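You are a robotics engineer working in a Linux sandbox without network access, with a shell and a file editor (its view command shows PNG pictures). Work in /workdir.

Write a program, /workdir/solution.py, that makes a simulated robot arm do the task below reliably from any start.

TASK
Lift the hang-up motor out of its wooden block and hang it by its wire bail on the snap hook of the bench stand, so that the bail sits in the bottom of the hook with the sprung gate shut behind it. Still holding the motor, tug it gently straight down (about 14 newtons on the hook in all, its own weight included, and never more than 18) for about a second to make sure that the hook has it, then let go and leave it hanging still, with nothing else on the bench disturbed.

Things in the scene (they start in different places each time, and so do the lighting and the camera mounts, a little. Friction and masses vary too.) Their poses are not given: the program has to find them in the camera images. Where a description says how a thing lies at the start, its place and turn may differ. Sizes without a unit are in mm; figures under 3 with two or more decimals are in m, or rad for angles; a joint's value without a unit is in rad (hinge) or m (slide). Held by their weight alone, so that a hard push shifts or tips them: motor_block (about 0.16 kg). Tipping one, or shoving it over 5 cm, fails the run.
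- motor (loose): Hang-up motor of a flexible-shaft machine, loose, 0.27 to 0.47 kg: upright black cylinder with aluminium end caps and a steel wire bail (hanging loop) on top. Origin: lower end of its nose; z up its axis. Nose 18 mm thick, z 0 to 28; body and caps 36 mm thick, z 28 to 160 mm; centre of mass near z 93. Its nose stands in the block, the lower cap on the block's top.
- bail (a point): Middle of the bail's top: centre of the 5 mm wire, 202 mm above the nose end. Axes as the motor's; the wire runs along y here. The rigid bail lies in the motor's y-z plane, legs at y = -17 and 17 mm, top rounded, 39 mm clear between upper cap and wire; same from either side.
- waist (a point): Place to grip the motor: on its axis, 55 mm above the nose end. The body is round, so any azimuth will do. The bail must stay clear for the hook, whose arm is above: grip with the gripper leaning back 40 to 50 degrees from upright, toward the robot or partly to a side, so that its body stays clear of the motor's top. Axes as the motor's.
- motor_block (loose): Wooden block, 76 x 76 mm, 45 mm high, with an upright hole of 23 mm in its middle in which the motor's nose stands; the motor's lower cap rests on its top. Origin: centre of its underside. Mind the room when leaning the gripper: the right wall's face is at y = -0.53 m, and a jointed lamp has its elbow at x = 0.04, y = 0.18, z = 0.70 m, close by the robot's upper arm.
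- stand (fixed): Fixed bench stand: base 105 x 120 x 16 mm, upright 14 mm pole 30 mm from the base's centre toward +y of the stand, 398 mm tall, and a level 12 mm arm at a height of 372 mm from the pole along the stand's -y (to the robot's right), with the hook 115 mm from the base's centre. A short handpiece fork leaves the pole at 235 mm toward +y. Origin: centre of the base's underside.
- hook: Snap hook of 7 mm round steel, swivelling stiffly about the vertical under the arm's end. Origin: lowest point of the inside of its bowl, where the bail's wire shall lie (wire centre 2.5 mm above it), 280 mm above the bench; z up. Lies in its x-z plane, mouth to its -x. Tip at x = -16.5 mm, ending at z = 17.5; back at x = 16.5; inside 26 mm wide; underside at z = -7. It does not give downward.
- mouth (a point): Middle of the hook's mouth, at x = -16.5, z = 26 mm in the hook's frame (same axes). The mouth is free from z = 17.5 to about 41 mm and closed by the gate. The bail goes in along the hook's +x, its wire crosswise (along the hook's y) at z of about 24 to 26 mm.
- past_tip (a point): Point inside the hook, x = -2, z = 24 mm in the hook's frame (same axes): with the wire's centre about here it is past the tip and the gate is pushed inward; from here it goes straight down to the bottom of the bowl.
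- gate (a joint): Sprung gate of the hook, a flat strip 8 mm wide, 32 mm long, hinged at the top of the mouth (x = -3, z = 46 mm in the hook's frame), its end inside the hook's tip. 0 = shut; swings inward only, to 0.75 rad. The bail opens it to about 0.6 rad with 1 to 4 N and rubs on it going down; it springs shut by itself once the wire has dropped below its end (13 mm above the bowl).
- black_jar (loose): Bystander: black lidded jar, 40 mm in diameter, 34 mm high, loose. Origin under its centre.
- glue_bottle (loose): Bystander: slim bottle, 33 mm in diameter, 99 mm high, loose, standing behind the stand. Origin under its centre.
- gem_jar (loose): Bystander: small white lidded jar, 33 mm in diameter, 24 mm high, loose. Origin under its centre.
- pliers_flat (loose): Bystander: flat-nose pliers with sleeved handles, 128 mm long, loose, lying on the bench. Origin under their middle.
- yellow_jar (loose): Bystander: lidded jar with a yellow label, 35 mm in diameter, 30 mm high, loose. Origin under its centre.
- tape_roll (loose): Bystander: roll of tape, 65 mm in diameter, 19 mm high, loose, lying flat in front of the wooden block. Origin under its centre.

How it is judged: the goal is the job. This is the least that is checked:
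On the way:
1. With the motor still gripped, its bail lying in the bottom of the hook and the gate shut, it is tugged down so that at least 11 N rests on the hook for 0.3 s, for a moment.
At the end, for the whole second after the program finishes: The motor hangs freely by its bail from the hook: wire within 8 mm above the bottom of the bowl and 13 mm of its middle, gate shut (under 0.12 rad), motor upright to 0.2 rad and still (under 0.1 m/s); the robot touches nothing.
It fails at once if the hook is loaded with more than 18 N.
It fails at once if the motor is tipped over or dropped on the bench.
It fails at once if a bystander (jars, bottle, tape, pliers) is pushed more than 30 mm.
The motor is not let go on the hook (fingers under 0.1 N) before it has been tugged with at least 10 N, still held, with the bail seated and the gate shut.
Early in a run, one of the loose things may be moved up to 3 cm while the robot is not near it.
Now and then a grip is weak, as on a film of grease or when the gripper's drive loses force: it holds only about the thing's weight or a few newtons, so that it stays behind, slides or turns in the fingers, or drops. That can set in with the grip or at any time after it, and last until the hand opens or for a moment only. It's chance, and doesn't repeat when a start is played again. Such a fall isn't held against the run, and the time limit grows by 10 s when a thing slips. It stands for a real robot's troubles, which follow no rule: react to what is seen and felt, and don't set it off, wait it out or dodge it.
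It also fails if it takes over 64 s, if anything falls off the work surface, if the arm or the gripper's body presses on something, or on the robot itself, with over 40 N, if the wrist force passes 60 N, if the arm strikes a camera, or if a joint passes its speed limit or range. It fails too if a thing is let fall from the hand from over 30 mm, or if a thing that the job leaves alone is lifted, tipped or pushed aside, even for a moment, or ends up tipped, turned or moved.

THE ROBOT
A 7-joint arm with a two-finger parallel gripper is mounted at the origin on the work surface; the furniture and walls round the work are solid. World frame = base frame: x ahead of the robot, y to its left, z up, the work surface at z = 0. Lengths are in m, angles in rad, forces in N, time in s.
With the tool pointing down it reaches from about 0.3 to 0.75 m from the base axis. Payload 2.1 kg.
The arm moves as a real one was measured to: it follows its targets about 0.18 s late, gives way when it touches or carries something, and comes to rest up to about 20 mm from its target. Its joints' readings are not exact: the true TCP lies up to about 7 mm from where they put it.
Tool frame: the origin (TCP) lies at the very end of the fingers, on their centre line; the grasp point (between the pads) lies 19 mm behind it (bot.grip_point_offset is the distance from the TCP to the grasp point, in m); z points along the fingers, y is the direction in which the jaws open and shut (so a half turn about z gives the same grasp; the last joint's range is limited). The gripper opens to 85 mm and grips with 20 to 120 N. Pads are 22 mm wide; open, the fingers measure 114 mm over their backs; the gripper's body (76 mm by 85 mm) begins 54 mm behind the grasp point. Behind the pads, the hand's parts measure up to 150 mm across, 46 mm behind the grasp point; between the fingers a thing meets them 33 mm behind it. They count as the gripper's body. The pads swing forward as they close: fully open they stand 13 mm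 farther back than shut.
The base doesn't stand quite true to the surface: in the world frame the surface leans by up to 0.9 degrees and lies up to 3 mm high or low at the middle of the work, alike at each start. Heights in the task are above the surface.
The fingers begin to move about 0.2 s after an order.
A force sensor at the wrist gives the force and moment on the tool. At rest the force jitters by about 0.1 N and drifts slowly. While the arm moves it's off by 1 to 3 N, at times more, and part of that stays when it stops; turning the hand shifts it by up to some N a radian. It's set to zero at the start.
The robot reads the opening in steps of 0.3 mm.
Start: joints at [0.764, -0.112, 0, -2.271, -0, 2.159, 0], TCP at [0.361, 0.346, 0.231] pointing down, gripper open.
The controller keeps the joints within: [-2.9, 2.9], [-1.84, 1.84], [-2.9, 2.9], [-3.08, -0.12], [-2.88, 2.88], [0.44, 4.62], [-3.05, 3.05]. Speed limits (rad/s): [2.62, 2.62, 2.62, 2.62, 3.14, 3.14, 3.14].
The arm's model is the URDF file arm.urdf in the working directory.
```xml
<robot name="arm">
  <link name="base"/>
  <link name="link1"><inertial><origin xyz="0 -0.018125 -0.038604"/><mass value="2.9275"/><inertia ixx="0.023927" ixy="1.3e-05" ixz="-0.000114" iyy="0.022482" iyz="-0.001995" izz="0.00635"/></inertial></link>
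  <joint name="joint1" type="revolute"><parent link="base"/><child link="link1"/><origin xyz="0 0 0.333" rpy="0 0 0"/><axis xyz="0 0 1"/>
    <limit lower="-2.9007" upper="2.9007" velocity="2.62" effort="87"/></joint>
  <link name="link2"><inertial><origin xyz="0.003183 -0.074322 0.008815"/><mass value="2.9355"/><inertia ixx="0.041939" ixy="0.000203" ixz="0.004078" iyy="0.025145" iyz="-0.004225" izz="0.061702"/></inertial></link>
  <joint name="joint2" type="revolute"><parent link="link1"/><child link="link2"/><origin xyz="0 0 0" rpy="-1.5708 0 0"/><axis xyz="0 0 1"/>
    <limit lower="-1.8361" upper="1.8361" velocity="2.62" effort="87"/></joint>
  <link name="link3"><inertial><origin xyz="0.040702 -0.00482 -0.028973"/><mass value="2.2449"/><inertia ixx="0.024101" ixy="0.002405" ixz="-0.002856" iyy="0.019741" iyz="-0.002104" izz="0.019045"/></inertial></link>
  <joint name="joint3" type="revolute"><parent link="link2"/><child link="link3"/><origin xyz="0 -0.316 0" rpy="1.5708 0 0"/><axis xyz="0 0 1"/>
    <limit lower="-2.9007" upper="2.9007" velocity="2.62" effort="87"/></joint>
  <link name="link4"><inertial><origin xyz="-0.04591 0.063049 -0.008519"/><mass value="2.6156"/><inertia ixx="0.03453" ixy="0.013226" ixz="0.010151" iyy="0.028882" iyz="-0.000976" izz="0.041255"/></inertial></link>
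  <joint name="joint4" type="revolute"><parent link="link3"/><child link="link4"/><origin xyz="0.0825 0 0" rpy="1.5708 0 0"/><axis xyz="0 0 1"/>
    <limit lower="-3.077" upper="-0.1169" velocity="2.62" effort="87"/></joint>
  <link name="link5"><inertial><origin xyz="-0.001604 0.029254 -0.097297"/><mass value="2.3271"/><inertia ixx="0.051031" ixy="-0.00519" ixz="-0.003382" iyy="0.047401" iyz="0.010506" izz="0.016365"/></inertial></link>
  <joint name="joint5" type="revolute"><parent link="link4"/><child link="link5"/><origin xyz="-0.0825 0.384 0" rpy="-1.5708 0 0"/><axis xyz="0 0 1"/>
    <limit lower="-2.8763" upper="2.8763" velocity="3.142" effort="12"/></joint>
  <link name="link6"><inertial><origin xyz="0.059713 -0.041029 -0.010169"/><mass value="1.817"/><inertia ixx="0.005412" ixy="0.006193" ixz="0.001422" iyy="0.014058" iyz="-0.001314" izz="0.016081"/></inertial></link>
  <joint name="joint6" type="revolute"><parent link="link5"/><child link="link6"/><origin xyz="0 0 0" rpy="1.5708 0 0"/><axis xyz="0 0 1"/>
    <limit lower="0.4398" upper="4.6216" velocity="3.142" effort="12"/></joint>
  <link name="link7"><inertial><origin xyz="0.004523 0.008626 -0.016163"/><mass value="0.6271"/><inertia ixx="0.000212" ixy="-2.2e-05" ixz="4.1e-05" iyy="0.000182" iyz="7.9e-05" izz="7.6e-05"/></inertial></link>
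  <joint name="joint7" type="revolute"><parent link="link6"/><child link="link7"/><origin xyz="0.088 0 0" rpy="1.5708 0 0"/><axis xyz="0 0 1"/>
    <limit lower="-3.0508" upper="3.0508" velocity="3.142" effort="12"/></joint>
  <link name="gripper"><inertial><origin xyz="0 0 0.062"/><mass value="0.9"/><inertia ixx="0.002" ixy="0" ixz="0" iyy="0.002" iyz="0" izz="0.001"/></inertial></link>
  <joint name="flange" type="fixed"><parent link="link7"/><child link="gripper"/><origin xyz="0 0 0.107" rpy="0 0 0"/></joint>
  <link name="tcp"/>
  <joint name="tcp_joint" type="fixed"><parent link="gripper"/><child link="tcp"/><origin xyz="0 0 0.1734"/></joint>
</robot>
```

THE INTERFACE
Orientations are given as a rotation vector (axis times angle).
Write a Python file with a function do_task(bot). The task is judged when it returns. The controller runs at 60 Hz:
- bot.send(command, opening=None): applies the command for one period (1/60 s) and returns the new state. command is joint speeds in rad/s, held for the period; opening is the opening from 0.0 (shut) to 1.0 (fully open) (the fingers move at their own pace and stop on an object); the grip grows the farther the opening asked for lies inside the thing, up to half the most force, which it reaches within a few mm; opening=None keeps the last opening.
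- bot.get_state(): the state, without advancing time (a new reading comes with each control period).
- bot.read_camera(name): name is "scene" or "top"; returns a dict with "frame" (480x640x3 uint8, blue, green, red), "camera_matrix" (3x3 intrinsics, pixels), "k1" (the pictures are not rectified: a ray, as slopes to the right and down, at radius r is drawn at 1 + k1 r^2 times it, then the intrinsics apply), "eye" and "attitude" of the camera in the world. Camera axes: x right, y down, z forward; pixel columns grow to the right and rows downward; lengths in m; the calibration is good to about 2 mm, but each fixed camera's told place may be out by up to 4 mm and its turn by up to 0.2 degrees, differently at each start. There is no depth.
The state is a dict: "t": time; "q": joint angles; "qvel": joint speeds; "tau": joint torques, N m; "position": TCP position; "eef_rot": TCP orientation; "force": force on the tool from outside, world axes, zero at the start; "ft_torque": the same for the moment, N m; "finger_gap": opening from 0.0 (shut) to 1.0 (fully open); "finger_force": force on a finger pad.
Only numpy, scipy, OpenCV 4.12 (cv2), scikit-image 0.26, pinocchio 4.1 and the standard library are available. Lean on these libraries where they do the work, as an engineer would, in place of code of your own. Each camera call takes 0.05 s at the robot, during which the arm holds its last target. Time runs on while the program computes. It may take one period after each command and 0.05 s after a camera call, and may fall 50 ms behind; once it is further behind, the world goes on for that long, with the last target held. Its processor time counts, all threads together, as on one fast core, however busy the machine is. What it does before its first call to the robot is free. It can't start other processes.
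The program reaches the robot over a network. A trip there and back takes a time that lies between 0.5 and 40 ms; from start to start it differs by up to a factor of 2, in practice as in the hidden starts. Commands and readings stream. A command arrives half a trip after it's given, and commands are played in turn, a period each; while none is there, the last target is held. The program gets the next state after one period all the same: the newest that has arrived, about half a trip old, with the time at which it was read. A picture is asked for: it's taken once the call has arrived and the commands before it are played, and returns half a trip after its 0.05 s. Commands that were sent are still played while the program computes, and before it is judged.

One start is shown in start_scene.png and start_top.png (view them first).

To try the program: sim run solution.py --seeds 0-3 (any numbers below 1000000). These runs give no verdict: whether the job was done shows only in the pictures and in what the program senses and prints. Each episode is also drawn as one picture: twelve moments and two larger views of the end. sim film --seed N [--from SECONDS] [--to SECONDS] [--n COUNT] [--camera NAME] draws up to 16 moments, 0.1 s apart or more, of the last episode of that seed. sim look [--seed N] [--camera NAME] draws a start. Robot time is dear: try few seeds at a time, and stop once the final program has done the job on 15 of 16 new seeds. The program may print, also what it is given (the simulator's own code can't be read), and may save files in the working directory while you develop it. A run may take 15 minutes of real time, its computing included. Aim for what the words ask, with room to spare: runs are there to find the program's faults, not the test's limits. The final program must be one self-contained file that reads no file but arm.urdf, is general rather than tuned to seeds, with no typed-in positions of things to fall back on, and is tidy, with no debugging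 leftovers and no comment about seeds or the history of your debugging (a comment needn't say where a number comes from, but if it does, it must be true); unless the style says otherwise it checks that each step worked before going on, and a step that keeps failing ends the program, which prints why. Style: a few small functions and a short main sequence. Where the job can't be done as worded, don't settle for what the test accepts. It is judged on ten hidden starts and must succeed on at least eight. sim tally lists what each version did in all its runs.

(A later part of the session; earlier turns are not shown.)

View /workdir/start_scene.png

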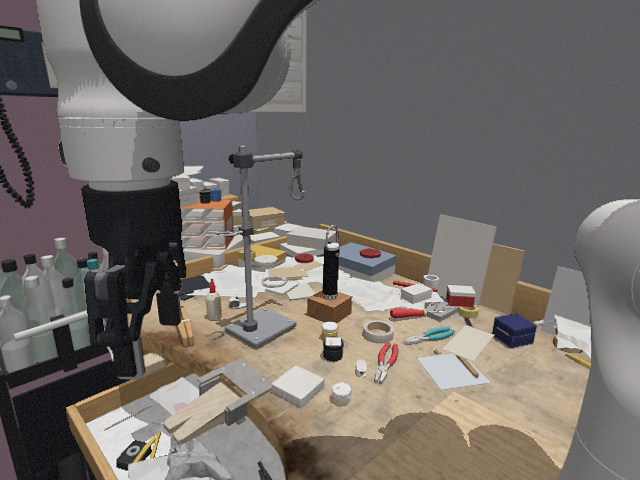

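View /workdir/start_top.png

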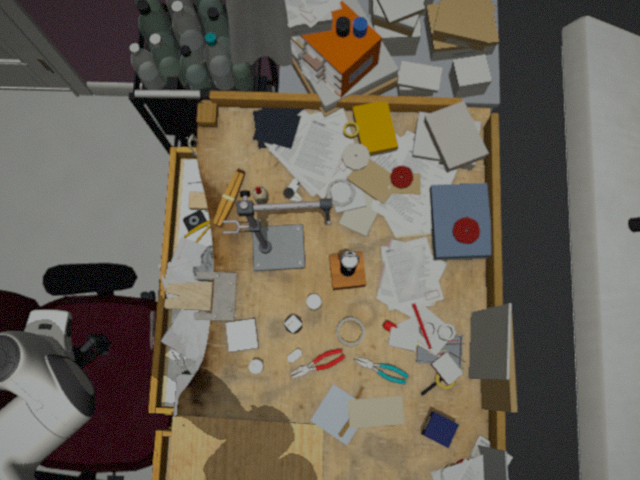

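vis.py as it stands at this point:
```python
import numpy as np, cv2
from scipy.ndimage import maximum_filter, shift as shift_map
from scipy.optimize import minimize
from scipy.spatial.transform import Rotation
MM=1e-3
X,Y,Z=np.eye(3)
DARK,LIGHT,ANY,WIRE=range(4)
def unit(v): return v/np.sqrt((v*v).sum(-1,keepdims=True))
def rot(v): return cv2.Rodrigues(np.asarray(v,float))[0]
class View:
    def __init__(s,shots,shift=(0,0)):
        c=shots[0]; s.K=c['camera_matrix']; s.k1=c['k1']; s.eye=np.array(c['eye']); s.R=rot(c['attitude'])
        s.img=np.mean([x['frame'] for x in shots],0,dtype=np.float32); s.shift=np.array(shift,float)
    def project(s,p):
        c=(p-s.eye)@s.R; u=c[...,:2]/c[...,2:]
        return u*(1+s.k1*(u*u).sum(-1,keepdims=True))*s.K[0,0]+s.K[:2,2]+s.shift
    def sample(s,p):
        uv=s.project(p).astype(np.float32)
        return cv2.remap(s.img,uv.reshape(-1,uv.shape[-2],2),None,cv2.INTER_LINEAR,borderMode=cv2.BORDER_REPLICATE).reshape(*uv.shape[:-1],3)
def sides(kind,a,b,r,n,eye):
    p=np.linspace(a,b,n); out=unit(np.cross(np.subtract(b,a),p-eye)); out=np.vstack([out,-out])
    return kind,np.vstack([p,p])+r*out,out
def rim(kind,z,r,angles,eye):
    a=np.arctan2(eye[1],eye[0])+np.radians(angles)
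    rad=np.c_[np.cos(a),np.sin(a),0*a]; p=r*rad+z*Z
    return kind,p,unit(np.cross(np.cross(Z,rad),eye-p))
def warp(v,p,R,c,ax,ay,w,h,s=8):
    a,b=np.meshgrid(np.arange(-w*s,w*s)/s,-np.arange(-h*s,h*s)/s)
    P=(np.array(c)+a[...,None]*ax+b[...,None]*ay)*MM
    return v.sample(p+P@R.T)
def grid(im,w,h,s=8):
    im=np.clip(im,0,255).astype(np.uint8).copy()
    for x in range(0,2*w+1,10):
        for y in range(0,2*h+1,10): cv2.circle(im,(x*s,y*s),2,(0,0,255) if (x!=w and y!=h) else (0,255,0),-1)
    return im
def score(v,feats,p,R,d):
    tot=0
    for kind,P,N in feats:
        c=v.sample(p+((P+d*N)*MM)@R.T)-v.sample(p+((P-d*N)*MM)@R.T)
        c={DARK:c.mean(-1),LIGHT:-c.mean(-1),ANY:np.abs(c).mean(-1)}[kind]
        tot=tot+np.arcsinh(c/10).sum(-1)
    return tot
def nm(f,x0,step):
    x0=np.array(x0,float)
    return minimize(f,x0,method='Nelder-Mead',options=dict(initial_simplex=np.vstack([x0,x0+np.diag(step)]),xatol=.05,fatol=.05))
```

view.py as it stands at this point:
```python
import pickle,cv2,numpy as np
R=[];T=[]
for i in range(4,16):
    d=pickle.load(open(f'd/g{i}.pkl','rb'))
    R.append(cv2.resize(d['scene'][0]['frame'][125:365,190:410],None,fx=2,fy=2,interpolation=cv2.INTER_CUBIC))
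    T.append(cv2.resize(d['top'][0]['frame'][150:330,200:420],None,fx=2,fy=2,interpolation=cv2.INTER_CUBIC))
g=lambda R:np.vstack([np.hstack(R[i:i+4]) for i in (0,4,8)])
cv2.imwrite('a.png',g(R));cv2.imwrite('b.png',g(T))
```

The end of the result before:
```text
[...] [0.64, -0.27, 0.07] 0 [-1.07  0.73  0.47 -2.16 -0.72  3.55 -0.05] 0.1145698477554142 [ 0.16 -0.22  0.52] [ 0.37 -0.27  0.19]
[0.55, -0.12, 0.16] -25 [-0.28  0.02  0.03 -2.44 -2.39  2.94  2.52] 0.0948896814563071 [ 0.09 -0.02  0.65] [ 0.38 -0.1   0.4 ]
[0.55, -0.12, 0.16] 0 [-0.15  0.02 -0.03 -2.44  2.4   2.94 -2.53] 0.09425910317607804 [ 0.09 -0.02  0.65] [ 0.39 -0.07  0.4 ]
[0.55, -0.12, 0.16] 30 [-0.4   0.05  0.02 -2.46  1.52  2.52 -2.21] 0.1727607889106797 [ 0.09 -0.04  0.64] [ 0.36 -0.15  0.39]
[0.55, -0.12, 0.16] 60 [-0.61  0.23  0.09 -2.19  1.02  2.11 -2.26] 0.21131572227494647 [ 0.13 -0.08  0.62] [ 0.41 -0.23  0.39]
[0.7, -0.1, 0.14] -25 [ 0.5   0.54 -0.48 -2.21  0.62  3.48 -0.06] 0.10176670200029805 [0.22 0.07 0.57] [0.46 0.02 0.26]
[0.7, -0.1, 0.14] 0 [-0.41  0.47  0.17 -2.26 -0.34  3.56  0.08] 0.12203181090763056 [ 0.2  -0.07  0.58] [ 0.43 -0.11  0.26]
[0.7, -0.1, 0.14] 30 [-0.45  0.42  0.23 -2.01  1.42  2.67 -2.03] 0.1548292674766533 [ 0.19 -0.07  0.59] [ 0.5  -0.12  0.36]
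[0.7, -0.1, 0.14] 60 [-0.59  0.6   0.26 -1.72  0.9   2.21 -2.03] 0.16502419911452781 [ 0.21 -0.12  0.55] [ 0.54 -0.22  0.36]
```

```bash
cd /workdir; cat > p_head.py <<'E'
"""Hang the motor by its bail on the snap hook, tug it, and let go.

Poses come from fitting outline models to both cameras. The held motor is measured beside
the hook, so that errors of the cameras and of the arm cancel. The last steps go by force.
"""
from collections import deque, namedtuple

import cv2
import numpy as np
import pinocchio as pin
from scipy import ndimage
from scipy.optimize import minimize

MM = 1e-3
DT = 1 / 60
X, Y, Z = np.eye(3)
E
cat > p_vis.py <<'E'


class Failure(Exception):
    """A step did not work."""


def unit(v):
    return v / np.sqrt((v * v).sum(-1, keepdims=True))


def turn(rotvec):
    return pin.exp3(np.asarray(rotvec, float))


def pose(position, rotvec=(0, 0, 0)):
    return pin.SE3(turn(rotvec), np.asarray(position, float))


def heading(v):
    return np.arctan2(v[1], v[0])


# ---------------------------------------------------------------- outline models
# A model takes the camera's place in the thing's frame and gives a list of edges, in mm.
# An edge is (sign, points, outward normals): the thing is DARKER or LIGHTER than what lies
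# outside the edge, or just OTHER in colour.
DARKER, LIGHTER, OTHER = 1, -1, 0


def tube(sign, path, radius, count, eye):
    """Both flanks of a round bar that follows a polyline."""
    path = np.array(path, float)
    run = np.r_[0, np.cumsum(np.linalg.norm(np.diff(path, axis=0), axis=1))]
    cuts = np.column_stack([np.interp(np.linspace(0, run[-1], count + 1), run, c) for c in path.T])
    middle = (cuts[1:] + cuts[:-1]) / 2
    out = unit(np.cross(np.diff(cuts, axis=0), middle - eye))
    out = np.vstack([out, -out])
    return sign, np.vstack([middle, middle]) + radius * out, out


def rim(sign, centre, radius, first, last, count, eye):
    """Arc of a level circle, in degrees from the side that faces the camera."""
    angle = heading(eye) + np.radians(np.linspace(first, last, count))
    radial = np.column_stack([np.cos(angle), np.sin(angle), np.zeros(count)])
    points = centre + radius * radial
    return sign, points, unit(np.cross(np.cross(Z, radial), eye - points))


def from_above(eye):
    return unit(eye)[2] > 0.8


def pole_model(eye):
    """The stand's pole and its two clamps, from the pole's foot."""
    return [tube(DARKER, [362 * Z, 382 * Z], 17, 3, eye), tube(DARKER, [228 * Z, 242 * Z], 12, 2, eye),
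            tube(OTHER, [40 * Z, 350 * Z], 7, 4, eye)]


def swivel_model(eye):
    """The swivel and the sleeve on the arm's end, in the hook's place with the stand's axes."""
    edges = [tube(DARKER, [65 * Z, 81 * Z], 7.7, 5, eye), tube(DARKER, [(0, 8, 92), (0, -8, 92)], 9.3, 4, eye)]
    if from_above(eye):
        return edges + [tube(DARKER, [(-7, 0, 92), (7, 0, 92)], 10.5, 4, eye)]
    return edges + [rim(DARKER, 65 * Z, 7.7, -40, 40, 4, eye)]


def stand_model(eye):
    """The swivel, the arm and the top of the pole, in the same frame."""
    return swivel_model(eye) + [tube(OTHER, [(0, 15, 92), (0, 120, 92)], 6, 14, eye),
                                tube(OTHER, [(0, 145, -20), (0, 145, 60)], 7, 5, eye)]


def gate_model(eye, opened=0.0):
    hinge = np.array([-3.0, 0, 46])
    along = turn((0.33 - opened) * Y) @ -Z
    return [tube(DARKER, [hinge + 6 * along, hinge + 29 * along], 3.5, 8, eye)]


def hook_model(eye):
    if from_above(eye):
        return [tube(OTHER, [(-8, 0, 31), (-13, 0, 17)], 4, 5, eye), tube(OTHER, [(-16.5, 0, 16), (-16.5, 0, 8)], 3.5, 3, eye)]
    bowl = [(-16.5 * np.cos(a), 0, 13 - 16.5 * np.sin(a)) for a in np.linspace(0, np.pi, 13)]
    return gate_model(eye) + [tube(OTHER, [(-16.5, 0, 16)] + bowl + [(16.5, 0, 32)], 3.5, 30, eye)]


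def body_model(eye):
    """The motor's black body and upper cap, which look alike from all sides."""
    if from_above(eye):
        return [rim(LIGHTER, 153 * Z, 17.5, -70, 70, 12, eye), rim(OTHER, 155 * Z, 18, 85, 275, 14, eye),
                tube(DARKER, [70 * Z, 140 * Z], 17.5, 5, eye)]
    return [tube(DARKER, [80 * Z, 147 * Z], 17.3, 16, eye), rim(LIGHTER, 150 * Z, 17.5, -55, 55, 10, eye)]


def bail_model(eye):
    """The bail, and the black cord grommet on the cap."""
    arch = [(0, 17 * np.cos(a), 185 + 17 * np.sin(a)) for a in np.linspace(0, np.pi, 13)]
    return [tube(OTHER, [(0, 17, 163)] + arch + [(0, -17, 163)], 2.5, 24, eye),
            rim(DARKER, np.array([12.5, 0, 161]), 4, 0, 324, 10, eye)]


def motor_model(eye):
    return body_model(eye) + bail_model(eye)


# ---------------------------------------------------------------- vision
class View:
    """One camera's picture, averaged over some frames. `shift` corrects its calibration, in pixels."""

    def __init__(self, bot, name, shift=(0, 0), frames=2):
        shots = [bot.read_camera(name) for _ in range(frames)]
        self.image = np.mean([shot["frame"] for shot in shots], axis=0, dtype=np.float32)
        self.matrix, self.k1 = shots[0]["camera_matrix"], shots[0]["k1"]
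        self.eye, self.axes = np.array(shots[0]["eye"]), turn(shots[0]["attitude"])
        self.shift = np.array(shift, float)

    def project(self, points):
        rays = (points - self.eye) @ self.axes
        slopes = (rays[..., 0] + 1j * rays[..., 1]) / rays[..., 2]
        slopes *= 1 + self.k1 * (slopes.real ** 2 + slopes.imag ** 2)
        return np.stack([slopes.real * self.matrix[0, 0] + (self.matrix[0, 2] + self.shift[0]),
                         slopes.imag * self.matrix[1, 1] + (self.matrix[1, 2] + self.shift[1])], -1)

    def outline(self, model, place, reach):
        """Signs, and pairs of points `reach` mm outside and inside the model's edges."""
        edges = model(place.actInv(self.eye) / MM)
        signs = np.concatenate([np.full(len(points), sign) for sign, points, _ in edges])
        return signs, MM * np.vstack([p + side * reach * out for side in (1, -1) for _, p, out in edges])

    def contrast(self, outline, position, rotation):
        """How well the picture bears out an outline, for one position or a column of them."""
        signs, probes = outline
        pixels = self.project(probes @ rotation.T + np.reshape(position, (-1, 1, 3))).astype(np.float32)
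        colours = cv2.remap(self.image, pixels, None, cv2.INTER_LINEAR, borderMode=cv2.BORDER_REPLICATE)
        step = colours[:, :len(signs)] - colours[:, len(signs):]
        grey = np.full(3, 1 / 3, np.float32)
        return np.arcsinh(np.where(signs == OTHER, np.abs(step) @ grey, signs * (step @ grey)) / 10).sum(-1)


def match(views, model, place, reach=1.5):
    return sum(v.contrast(v.outline(model, place, reach), place.translation, place.rotation)[0] for v in views)


def search_bench(views, model, height):
    """Match of an upright model on a 5 mm grid over the arm's reach: (positions, scores)."""
    grid = np.stack(np.meshgrid(np.arange(0.35, 0.8, 5 * MM), np.arange(-0.45, 0.25, 5 * MM), height,
                                indexing="ij"), -1)[:, :, 0]
    middle = pose(grid.mean((0, 1)))
    maps = [v.contrast(v.outline(model, middle, 4), grid, np.eye(3)).reshape(grid.shape[:2]) for v in views]
    return grid, sum(ndimage.maximum_filter(m, 3) + 0.2 * m for m in maps)


def climb(score, steps):
    """Offsets from zero at which `score` peaks."""
    simplex = np.vstack([np.zeros(len(steps)), np.diag(steps)])
    return minimize(lambda x: -score(x), simplex[0], method="Nelder-Mead",
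                    options={"initial_simplex": simplex, "xatol": 0.1, "fatol": 0.1}).x


def fit_yaw(views, model, place, span):
    """`place`, turned about its own z by up to `span` to where the model matches best."""
    yaws = np.linspace(-span, span, int(span / 0.04) + 1)
    scores = ndimage.gaussian_filter1d([match(views, model, place * pose([0, 0, 0], a * Z)) for a in yaws], 1)
    near = np.exp(scores - scores.max()) * (abs(yaws - yaws[scores.argmax()]) < 0.25)
    return place * pose([0, 0, 0], np.average(yaws, weights=near) * Z)


def find_hook(views):
    """The hook's pose. Also shifts the scene view so that both views agree on it."""
    grid, pole = search_bench(views, pole_model, 0.0)
    _, swivel = search_bench(views, swivel_model, 0.280)
    yaws = np.arange(-0.8, 0.8, 0.03)
    both = np.array([swivel + ndimage.shift(pole, -turn(a * Z)[:2, 1] * 145 / 5, order=0) for a in yaws])
    k, i, j = np.unravel_index(both.argmax(), both.shape)
    place = pose(grid[i, j], yaws[k] * Z)
    for reach in (4, 2.5, 1.5):
        outlines, shift = [v.outline(stand_model, place, reach) for v in views], views[0].shift

        def apply(x):
            views[0].shift = shift + x[3:] / 2
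            return place * pose([x[0] * MM, x[1] * MM, 0], x[2] / 100 * Z)

        def score(x):
            at = apply(x)
            return sum(v.contrast(o, at.translation, at.rotation)[0] for v, o in zip(views, outlines))

        place = apply(climb(score, [reach] * 5))
    return fit_yaw(views, hook_model, place, 0.7)


def fit_motor(views, model, place, reach, tilt_spread):
    """Refine the motor's position and tilt; the tilt is expected within `tilt_spread` of the given one."""
    outlines, cap = [v.outline(model, place, reach) for v in views], pose(0.15 * Z)

    def apply(x):
        return place * cap * pose(x[:3] * MM, [x[3] / 100, x[4] / 100, 0]) * cap.inverse()

    def score(x):
        at = apply(x)
        prior = (x[3:] @ x[3:]) / (100 * tilt_spread) ** 2
        return sum(v.contrast(o, at.translation, at.rotation)[0] for v, o in zip(views, outlines)) - prior

    return apply(climb(score, [reach] * 5))


def find_standing_motor(views):
    grid, scores = search_bench(views, body_model, 0.017)
    place = pose(grid[np.unravel_index(scores.argmax(), scores.shape)])
    for reach in (4, 1.5):
        place = fit_motor(views, body_model, place, reach, 0.005)
    return fit_yaw(views, bail_model, place, np.pi)
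E
cat > off.py <<'E'
import pickle,time
exec(open('p_head.py').read()+open('p_vis.py').read())
class FB:
    def __init__(s,d): s.d=d;s.i=0
    def read_camera(s,n): s.i+=1; return s.d[n][s.i%len(s.d[n])]
def overlay(v,models,c,half=24,z=7):
    u=np.round(v.project(c)).astype(int)-half
    im=cv2.resize(np.clip(v.image[u[1]:u[1]+2*half,u[0]:u[0]+2*half]*1.2,0,255).astype(np.uint8),None,fx=z,fy=z,interpolation=cv2.INTER_CUBIC)
    for m,pl in models:
        s,P=v.outline(m,pl,0)
        for q in (v.project(P@pl.rotation.T+pl.translation)-u+.5)*z-.5: cv2.circle(im,tuple(np.round(q).astype(int).tolist()),1,(0,255,0),-1)
    return im
def sheet(ims,n,name):
    ims=ims+[ims[0]*0]*(-len(ims)%n); cv2.imwrite(name,np.vstack([np.hstack(ims[i:i+n]) for i in range(0,len(ims),n)]))
np.set_printoptions(precision=3,suppress=True,linewidth=160)
if __name__=='__main__':
  A=[];B=[]
  for i in range(16):
    b=FB(pickle.load(open(f'd/g{i}.pkl','rb')));V=[View(b,'scene'),View(b,'top')];t=time.process_time()
    h=find_hook(V);t1=time.process_time();m=find_standing_motor(V)
    print(i,h.translation,round(np.degrees(heading(h.rotation[:,0]))),V[0].shift,m.translation,np.degrees(pin.log3(m.rotation)).round(1),[round(match([v],mm,p)) for mm,p in((hook_model,h),(body_model,m),(bail_model,m)) for v in V],round(t1-t,2),round(time.process_time()-t1,2))
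    A+=[overlay(v,[(hook_model,h)],h.act(.035*Z),24,5) for v in V];B+=[overlay(v,[(motor_model,m)],m.act(.165*Z),24,5) for v in V]
  sheet(A,8,'a.png');sheet(B,8,'b.png')
E
OMP_NUM_THREADS=1 python off.py
```

View /workdir/a.png

View /workdir/b.png

```text
0 [ 0.658 -0.121  0.   ] 21 [-1.196  3.863] [ 0.579 -0.153  0.024] [-0.   0.   1.6] [29, 3, 111, 19, 82, 65] 2.07 0.8
1 [ 0.623 -0.111  0.   ] 4 [-2.058  2.362] [ 0.567 -0.268  0.022] [ 0.3  0.2 -5.4] [50, 11, 104, 55, 57, 99] 0.54 0.57
2 [ 0.657 -0.103  0.   ] 2 [0.233 0.736] [ 0.576 -0.203  0.015] [  0.1   0.3 -22.8] [24, 5, 115, 44, 72, 98] 0.77 1.01
3 [ 0.683 -0.108  0.   ] -2 [ 0.772 -0.671] [ 0.554 -0.206  0.007] [ -0.1   0.2 -55.9] [45, 4, 116, 47, 78, 91] 0.34 0.37
4 [ 0.684 -0.108  0.   ] -16 [-0.159 -1.564] [ 0.592 -0.208  0.012] [  0.2  -0.  -49.1] [40, 3, 117, 34, 77, 77] 0.42 0.42
5 [ 0.702 -0.101  0.   ] 24 [3.573 4.445] [ 0.643 -0.251  0.017] [-0.   0.  96.2] [30, 2, 87, 19, 58, 53] 0.45 0.56
6 [ 0.628 -0.156  0.   ] -25 [-4.418  1.195] [ 0.566 -0.214  0.027] [ -0.    0.3 -28.4] [32, 4, 90, 28, 47, 74] 0.28 0.33
7 [ 0.692 -0.066  0.   ] 40 [0.908 1.694] [ 0.586 -0.228  0.023] [ -0.    0.3 -13.4] [19, 4, 98, 46, 40, 83] 0.34 0.36
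8 [ 0.611 -0.116  0.   ] 30 [ 1.448 -3.12 ] [ 0.558 -0.216  0.008] [  0.    0.3 -32.5] [19, 5, 99, 36, 58, 68] 0.28 0.78
9 [ 0.625 -0.135  0.   ] -39 [ 1.184 -1.687] [ 0.555 -0.191  0.013] [ 0.3 -0.2 -8.9] [35, 4, 100, 25, 91, 57] 0.85 0.72
10 [ 0.646 -0.1    0.   ] 30 [-0.769 -0.737] [ 0.602 -0.153  0.02 ] [ 0.4 -0.1  5. ] [26, 5, 112, 37, 80, 83] 0.34 0.55
11 [ 0.632 -0.126  0.   ] -28 [ 3.426 -1.298] [ 0.569 -0.201  0.014] [  0.1   0.  -43.5] [17, 4, 110, 18, 84, 28] 0.33 0.35
12 [ 0.684 -0.104  0.   ] -18 [ 2.915 -3.235] [ 0.647 -0.259  0.006] [  0.    0.  -32.5] [36, 4, 105, 39, 63, 74] 0.33 0.32
13 [ 0.675 -0.095  0.   ] 27 [-5.061  0.44 ] [ 0.572 -0.148  0.02 ] [  0.4   0.1 -67.3] [31, 4, 125, 5, 80, 65] 0.39 0.78
14 [ 0.671 -0.12   0.   ] 9 [-1.205  4.693] [ 0.598 -0.263  0.015] [ 0.2  0.2 11.7] [16, 3, 63, 51, 47, 91] 0.41 0.39
15 [ 0.699 -0.128  0.   ] -4 [0.651 4.892] [ 0.57  -0.228  0.025] [  0.2   0.3 -23.1] [27, 2, 111, 37, 87, 73] 0.4 0.34
```

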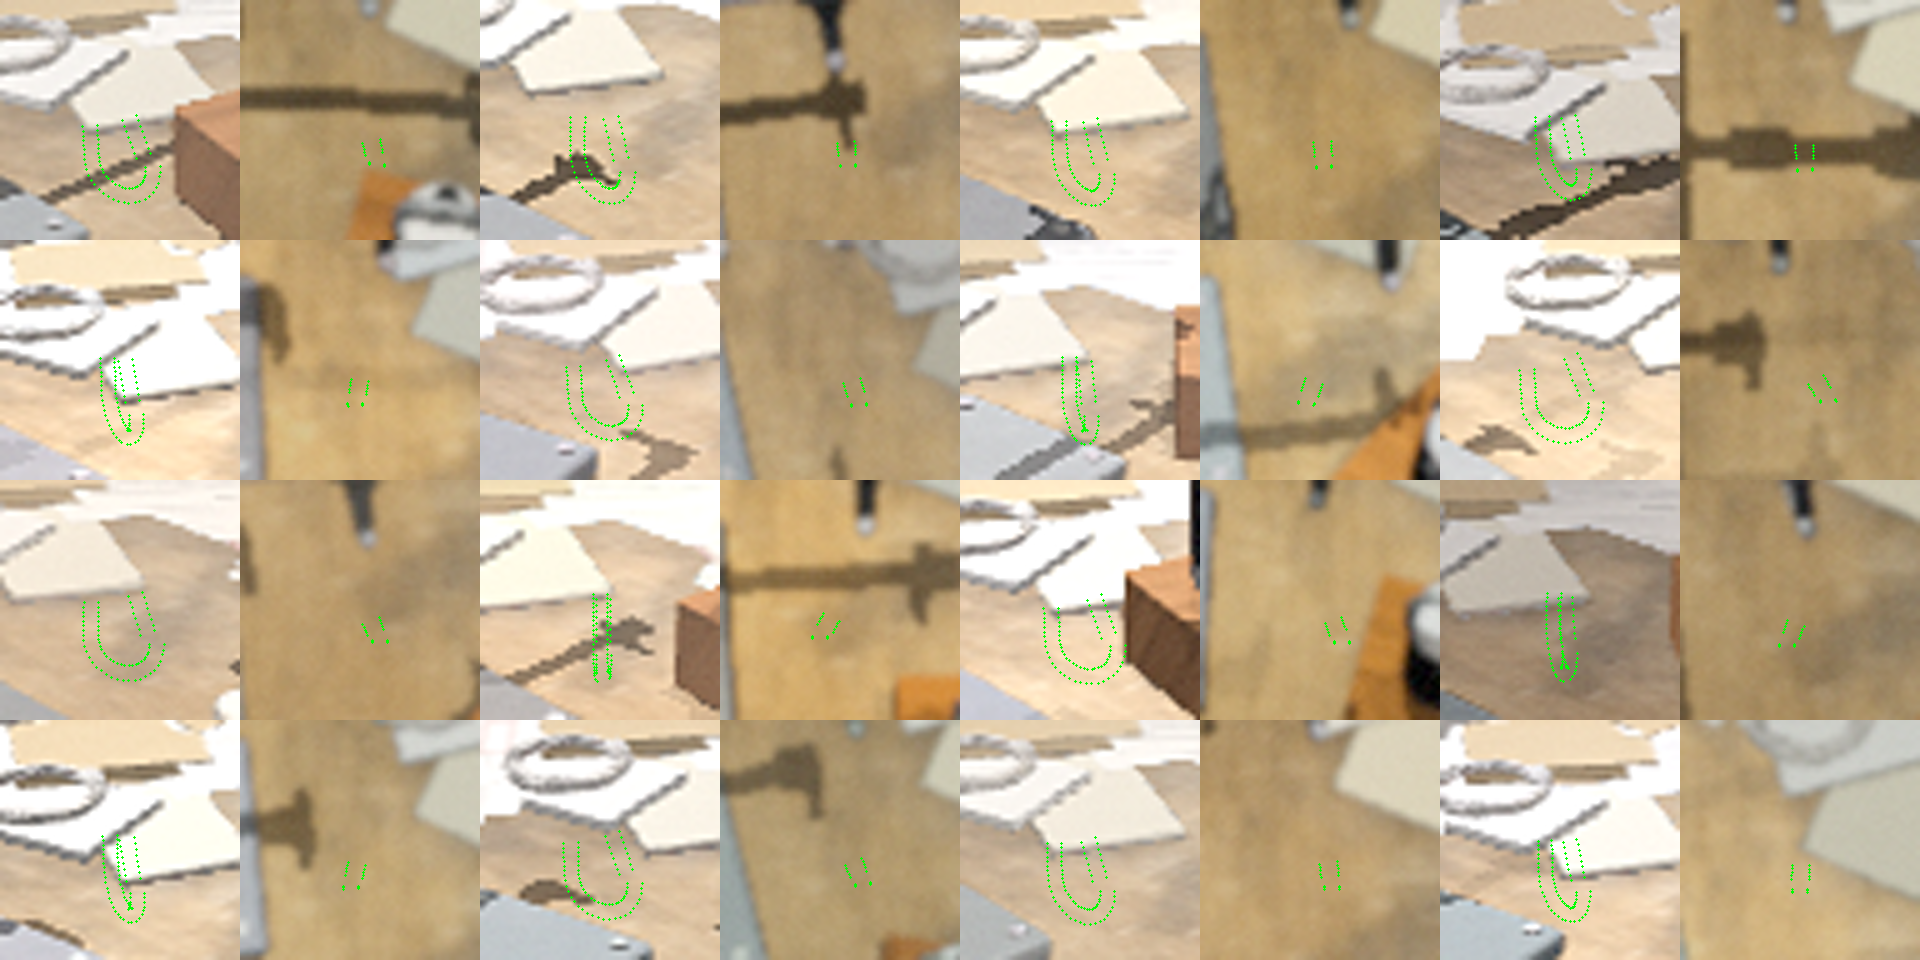

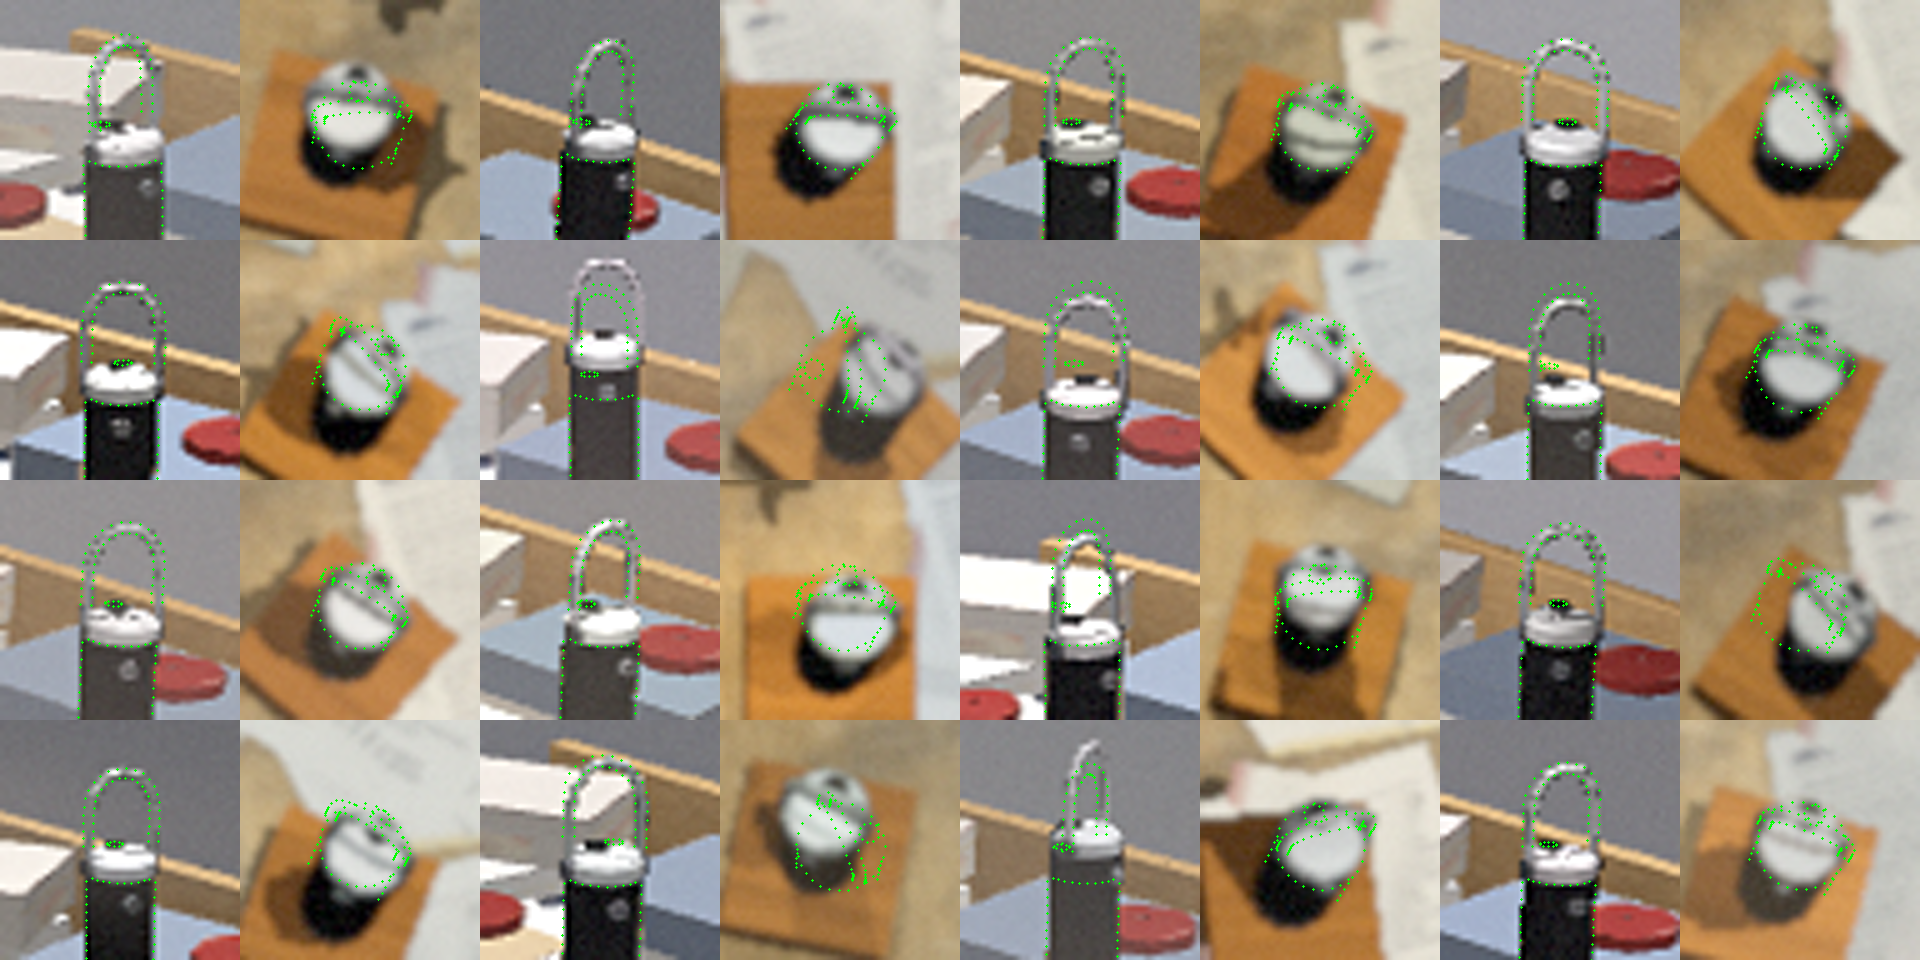

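```bash
cd /workdir; python - <<'E'
s=open('p_vis.py').read()
s=s.replace("""    grid, pole = search_bench(views, pole_model, 0.0)
    _, swivel""","""    _, pole = search_bench(views, pole_model, 0.0)
    grid, swivel""")
s=s.replace('''def find_standing_motor''','''def search_near(views, model, place, span, step):
    """`place`, shifted by up to `span` mm along each axis to where the model matches best."""
    ticks = np.arange(-span, span + step / 2, step) * MM
    grid = place.translation + np.stack(np.meshgrid(ticks, ticks, ticks), -1).reshape(-1, 3)
    scores = sum(v.contrast(v.outline(model, place, step), grid, place.rotation) for v in views)
    return pin.SE3(place.rotation, grid[scores.argmax()])


def find_standing_motor''')
s=s.replace('''    for reach in (4, 1.5):
        place = fit_motor(views, body_model, place, reach, 0.005)
''','''    place = fit_motor(views, body_model, search_near(views, body_model, place, 12, 2), 1.5, 0.005)
''')
open('p_vis.py','w').write(s)
E
OMP_NUM_THREADS=1 python off.py
```

View /workdir/a.png

View /workdir/b.png

```text
0 [ 0.664 -0.115  0.28 ] 7 [2.854 1.238] [ 0.587 -0.148  0.017] [ 0.2  0.2 -0.7] [91, 18, 110, 42, 86, 77] 2.27 3.31
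1 [ 0.617 -0.105  0.28 ] 6 [-1.865 -0.252] [ 0.568 -0.269  0.016] [ 0.   0.1 -6.8] [74, 20, 104, 54, 65, 101] 0.49 0.7
2 [ 0.66  -0.114  0.28 ] 0 [-0.015  1.935] [ 0.576 -0.203  0.019] [  0.1   0.1 -22.9] [98, 23, 115, 45, 72, 100] 1.31 1.94
3 [ 0.685 -0.103  0.28 ] -1 [0.945 3.095] [ 0.555 -0.206  0.016] [  0.1   0.1 -53.9] [131, 21, 116, 43, 83, 96] 1.39 1.51
4 [ 0.681 -0.116  0.28 ] 0 [-1.852  0.125] [ 0.588 -0.209  0.017] [  0.1  -0.1 -43.2] [98, 26, 116, 53, 80, 91] 1.06 2.0
5 [ 0.704 -0.103  0.28 ] 5 [-1.618 -0.67 ] [ 0.641 -0.268  0.015] [  0.    0.  -44.5] [73, 29, 108, 50, 74, 80] 0.37 0.41
6 [ 0.626 -0.172  0.28 ] 13 [-2.54  -0.755] [ 0.568 -0.209  0.017] [ -0.    0.1 -50. ] [87, 25, 103, 55, 70, 97] 0.32 0.38
7 [ 0.687 -0.064  0.28 ] -4 [0.949 1.69 ] [ 0.586 -0.228  0.024] [  0.3   0.  166.7] [65, 24, 99, 46, 52, 71] 0.68 1.09
8 [ 0.608 -0.117  0.28 ] 3 [ 0.018 -0.04 ] [ 0.555 -0.217  0.016] [ -0.    0.2 -35. ] [75, 24, 99, 40, 59, 83] 0.37 0.47
9 [ 0.62  -0.138  0.28 ] 2 [-1.203 -0.843] [ 0.549 -0.194  0.016] [ 0.2 -0.  -8.9] [89, 28, 101, 47, 90, 90] 1.0 1.03
10 [ 0.648 -0.103  0.28 ] -16 [2.319 0.898] [ 0.611 -0.153  0.015] [ 0.2 -0.  -4.8] [105, 29, 119, 55, 96, 90] 0.34 0.68
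11 [ 0.626 -0.12   0.28 ] 11 [-0.829  0.768] [ 0.565 -0.213  0.017] [ -0.    0.  -41.7] [112, 24, 109, 45, 83, 87] 1.42 0.98
12 [ 0.691 -0.112  0.28 ] -2 [0.312 2.799] [ 0.639 -0.259  0.025] [ -0.1   0.2 -27.8] [55, 20, 108, 56, 65, 88] 0.33 0.37
13 [ 0.681 -0.103  0.28 ] 1 [ 1.539 -0.022] [ 0.587 -0.144  0.016] [  0.   -0.  -18.1] [73, 18, 124, 37, 95, 72] 0.36 3.04
14 [ 0.672 -0.116  0.28 ] 3 [0.193 0.361] [ 0.6   -0.263  0.016] [-0.1  0.1 13.5] [70, 26, 84, 55, 63, 104] 0.32 0.43
15 [ 0.697 -0.122  0.28 ] 10 [0.126 1.327] [ 0.565 -0.225  0.019] [  0.1   0.  -19.2] [99, 12, 113, 29, 95, 74] 0.36 0.31
```

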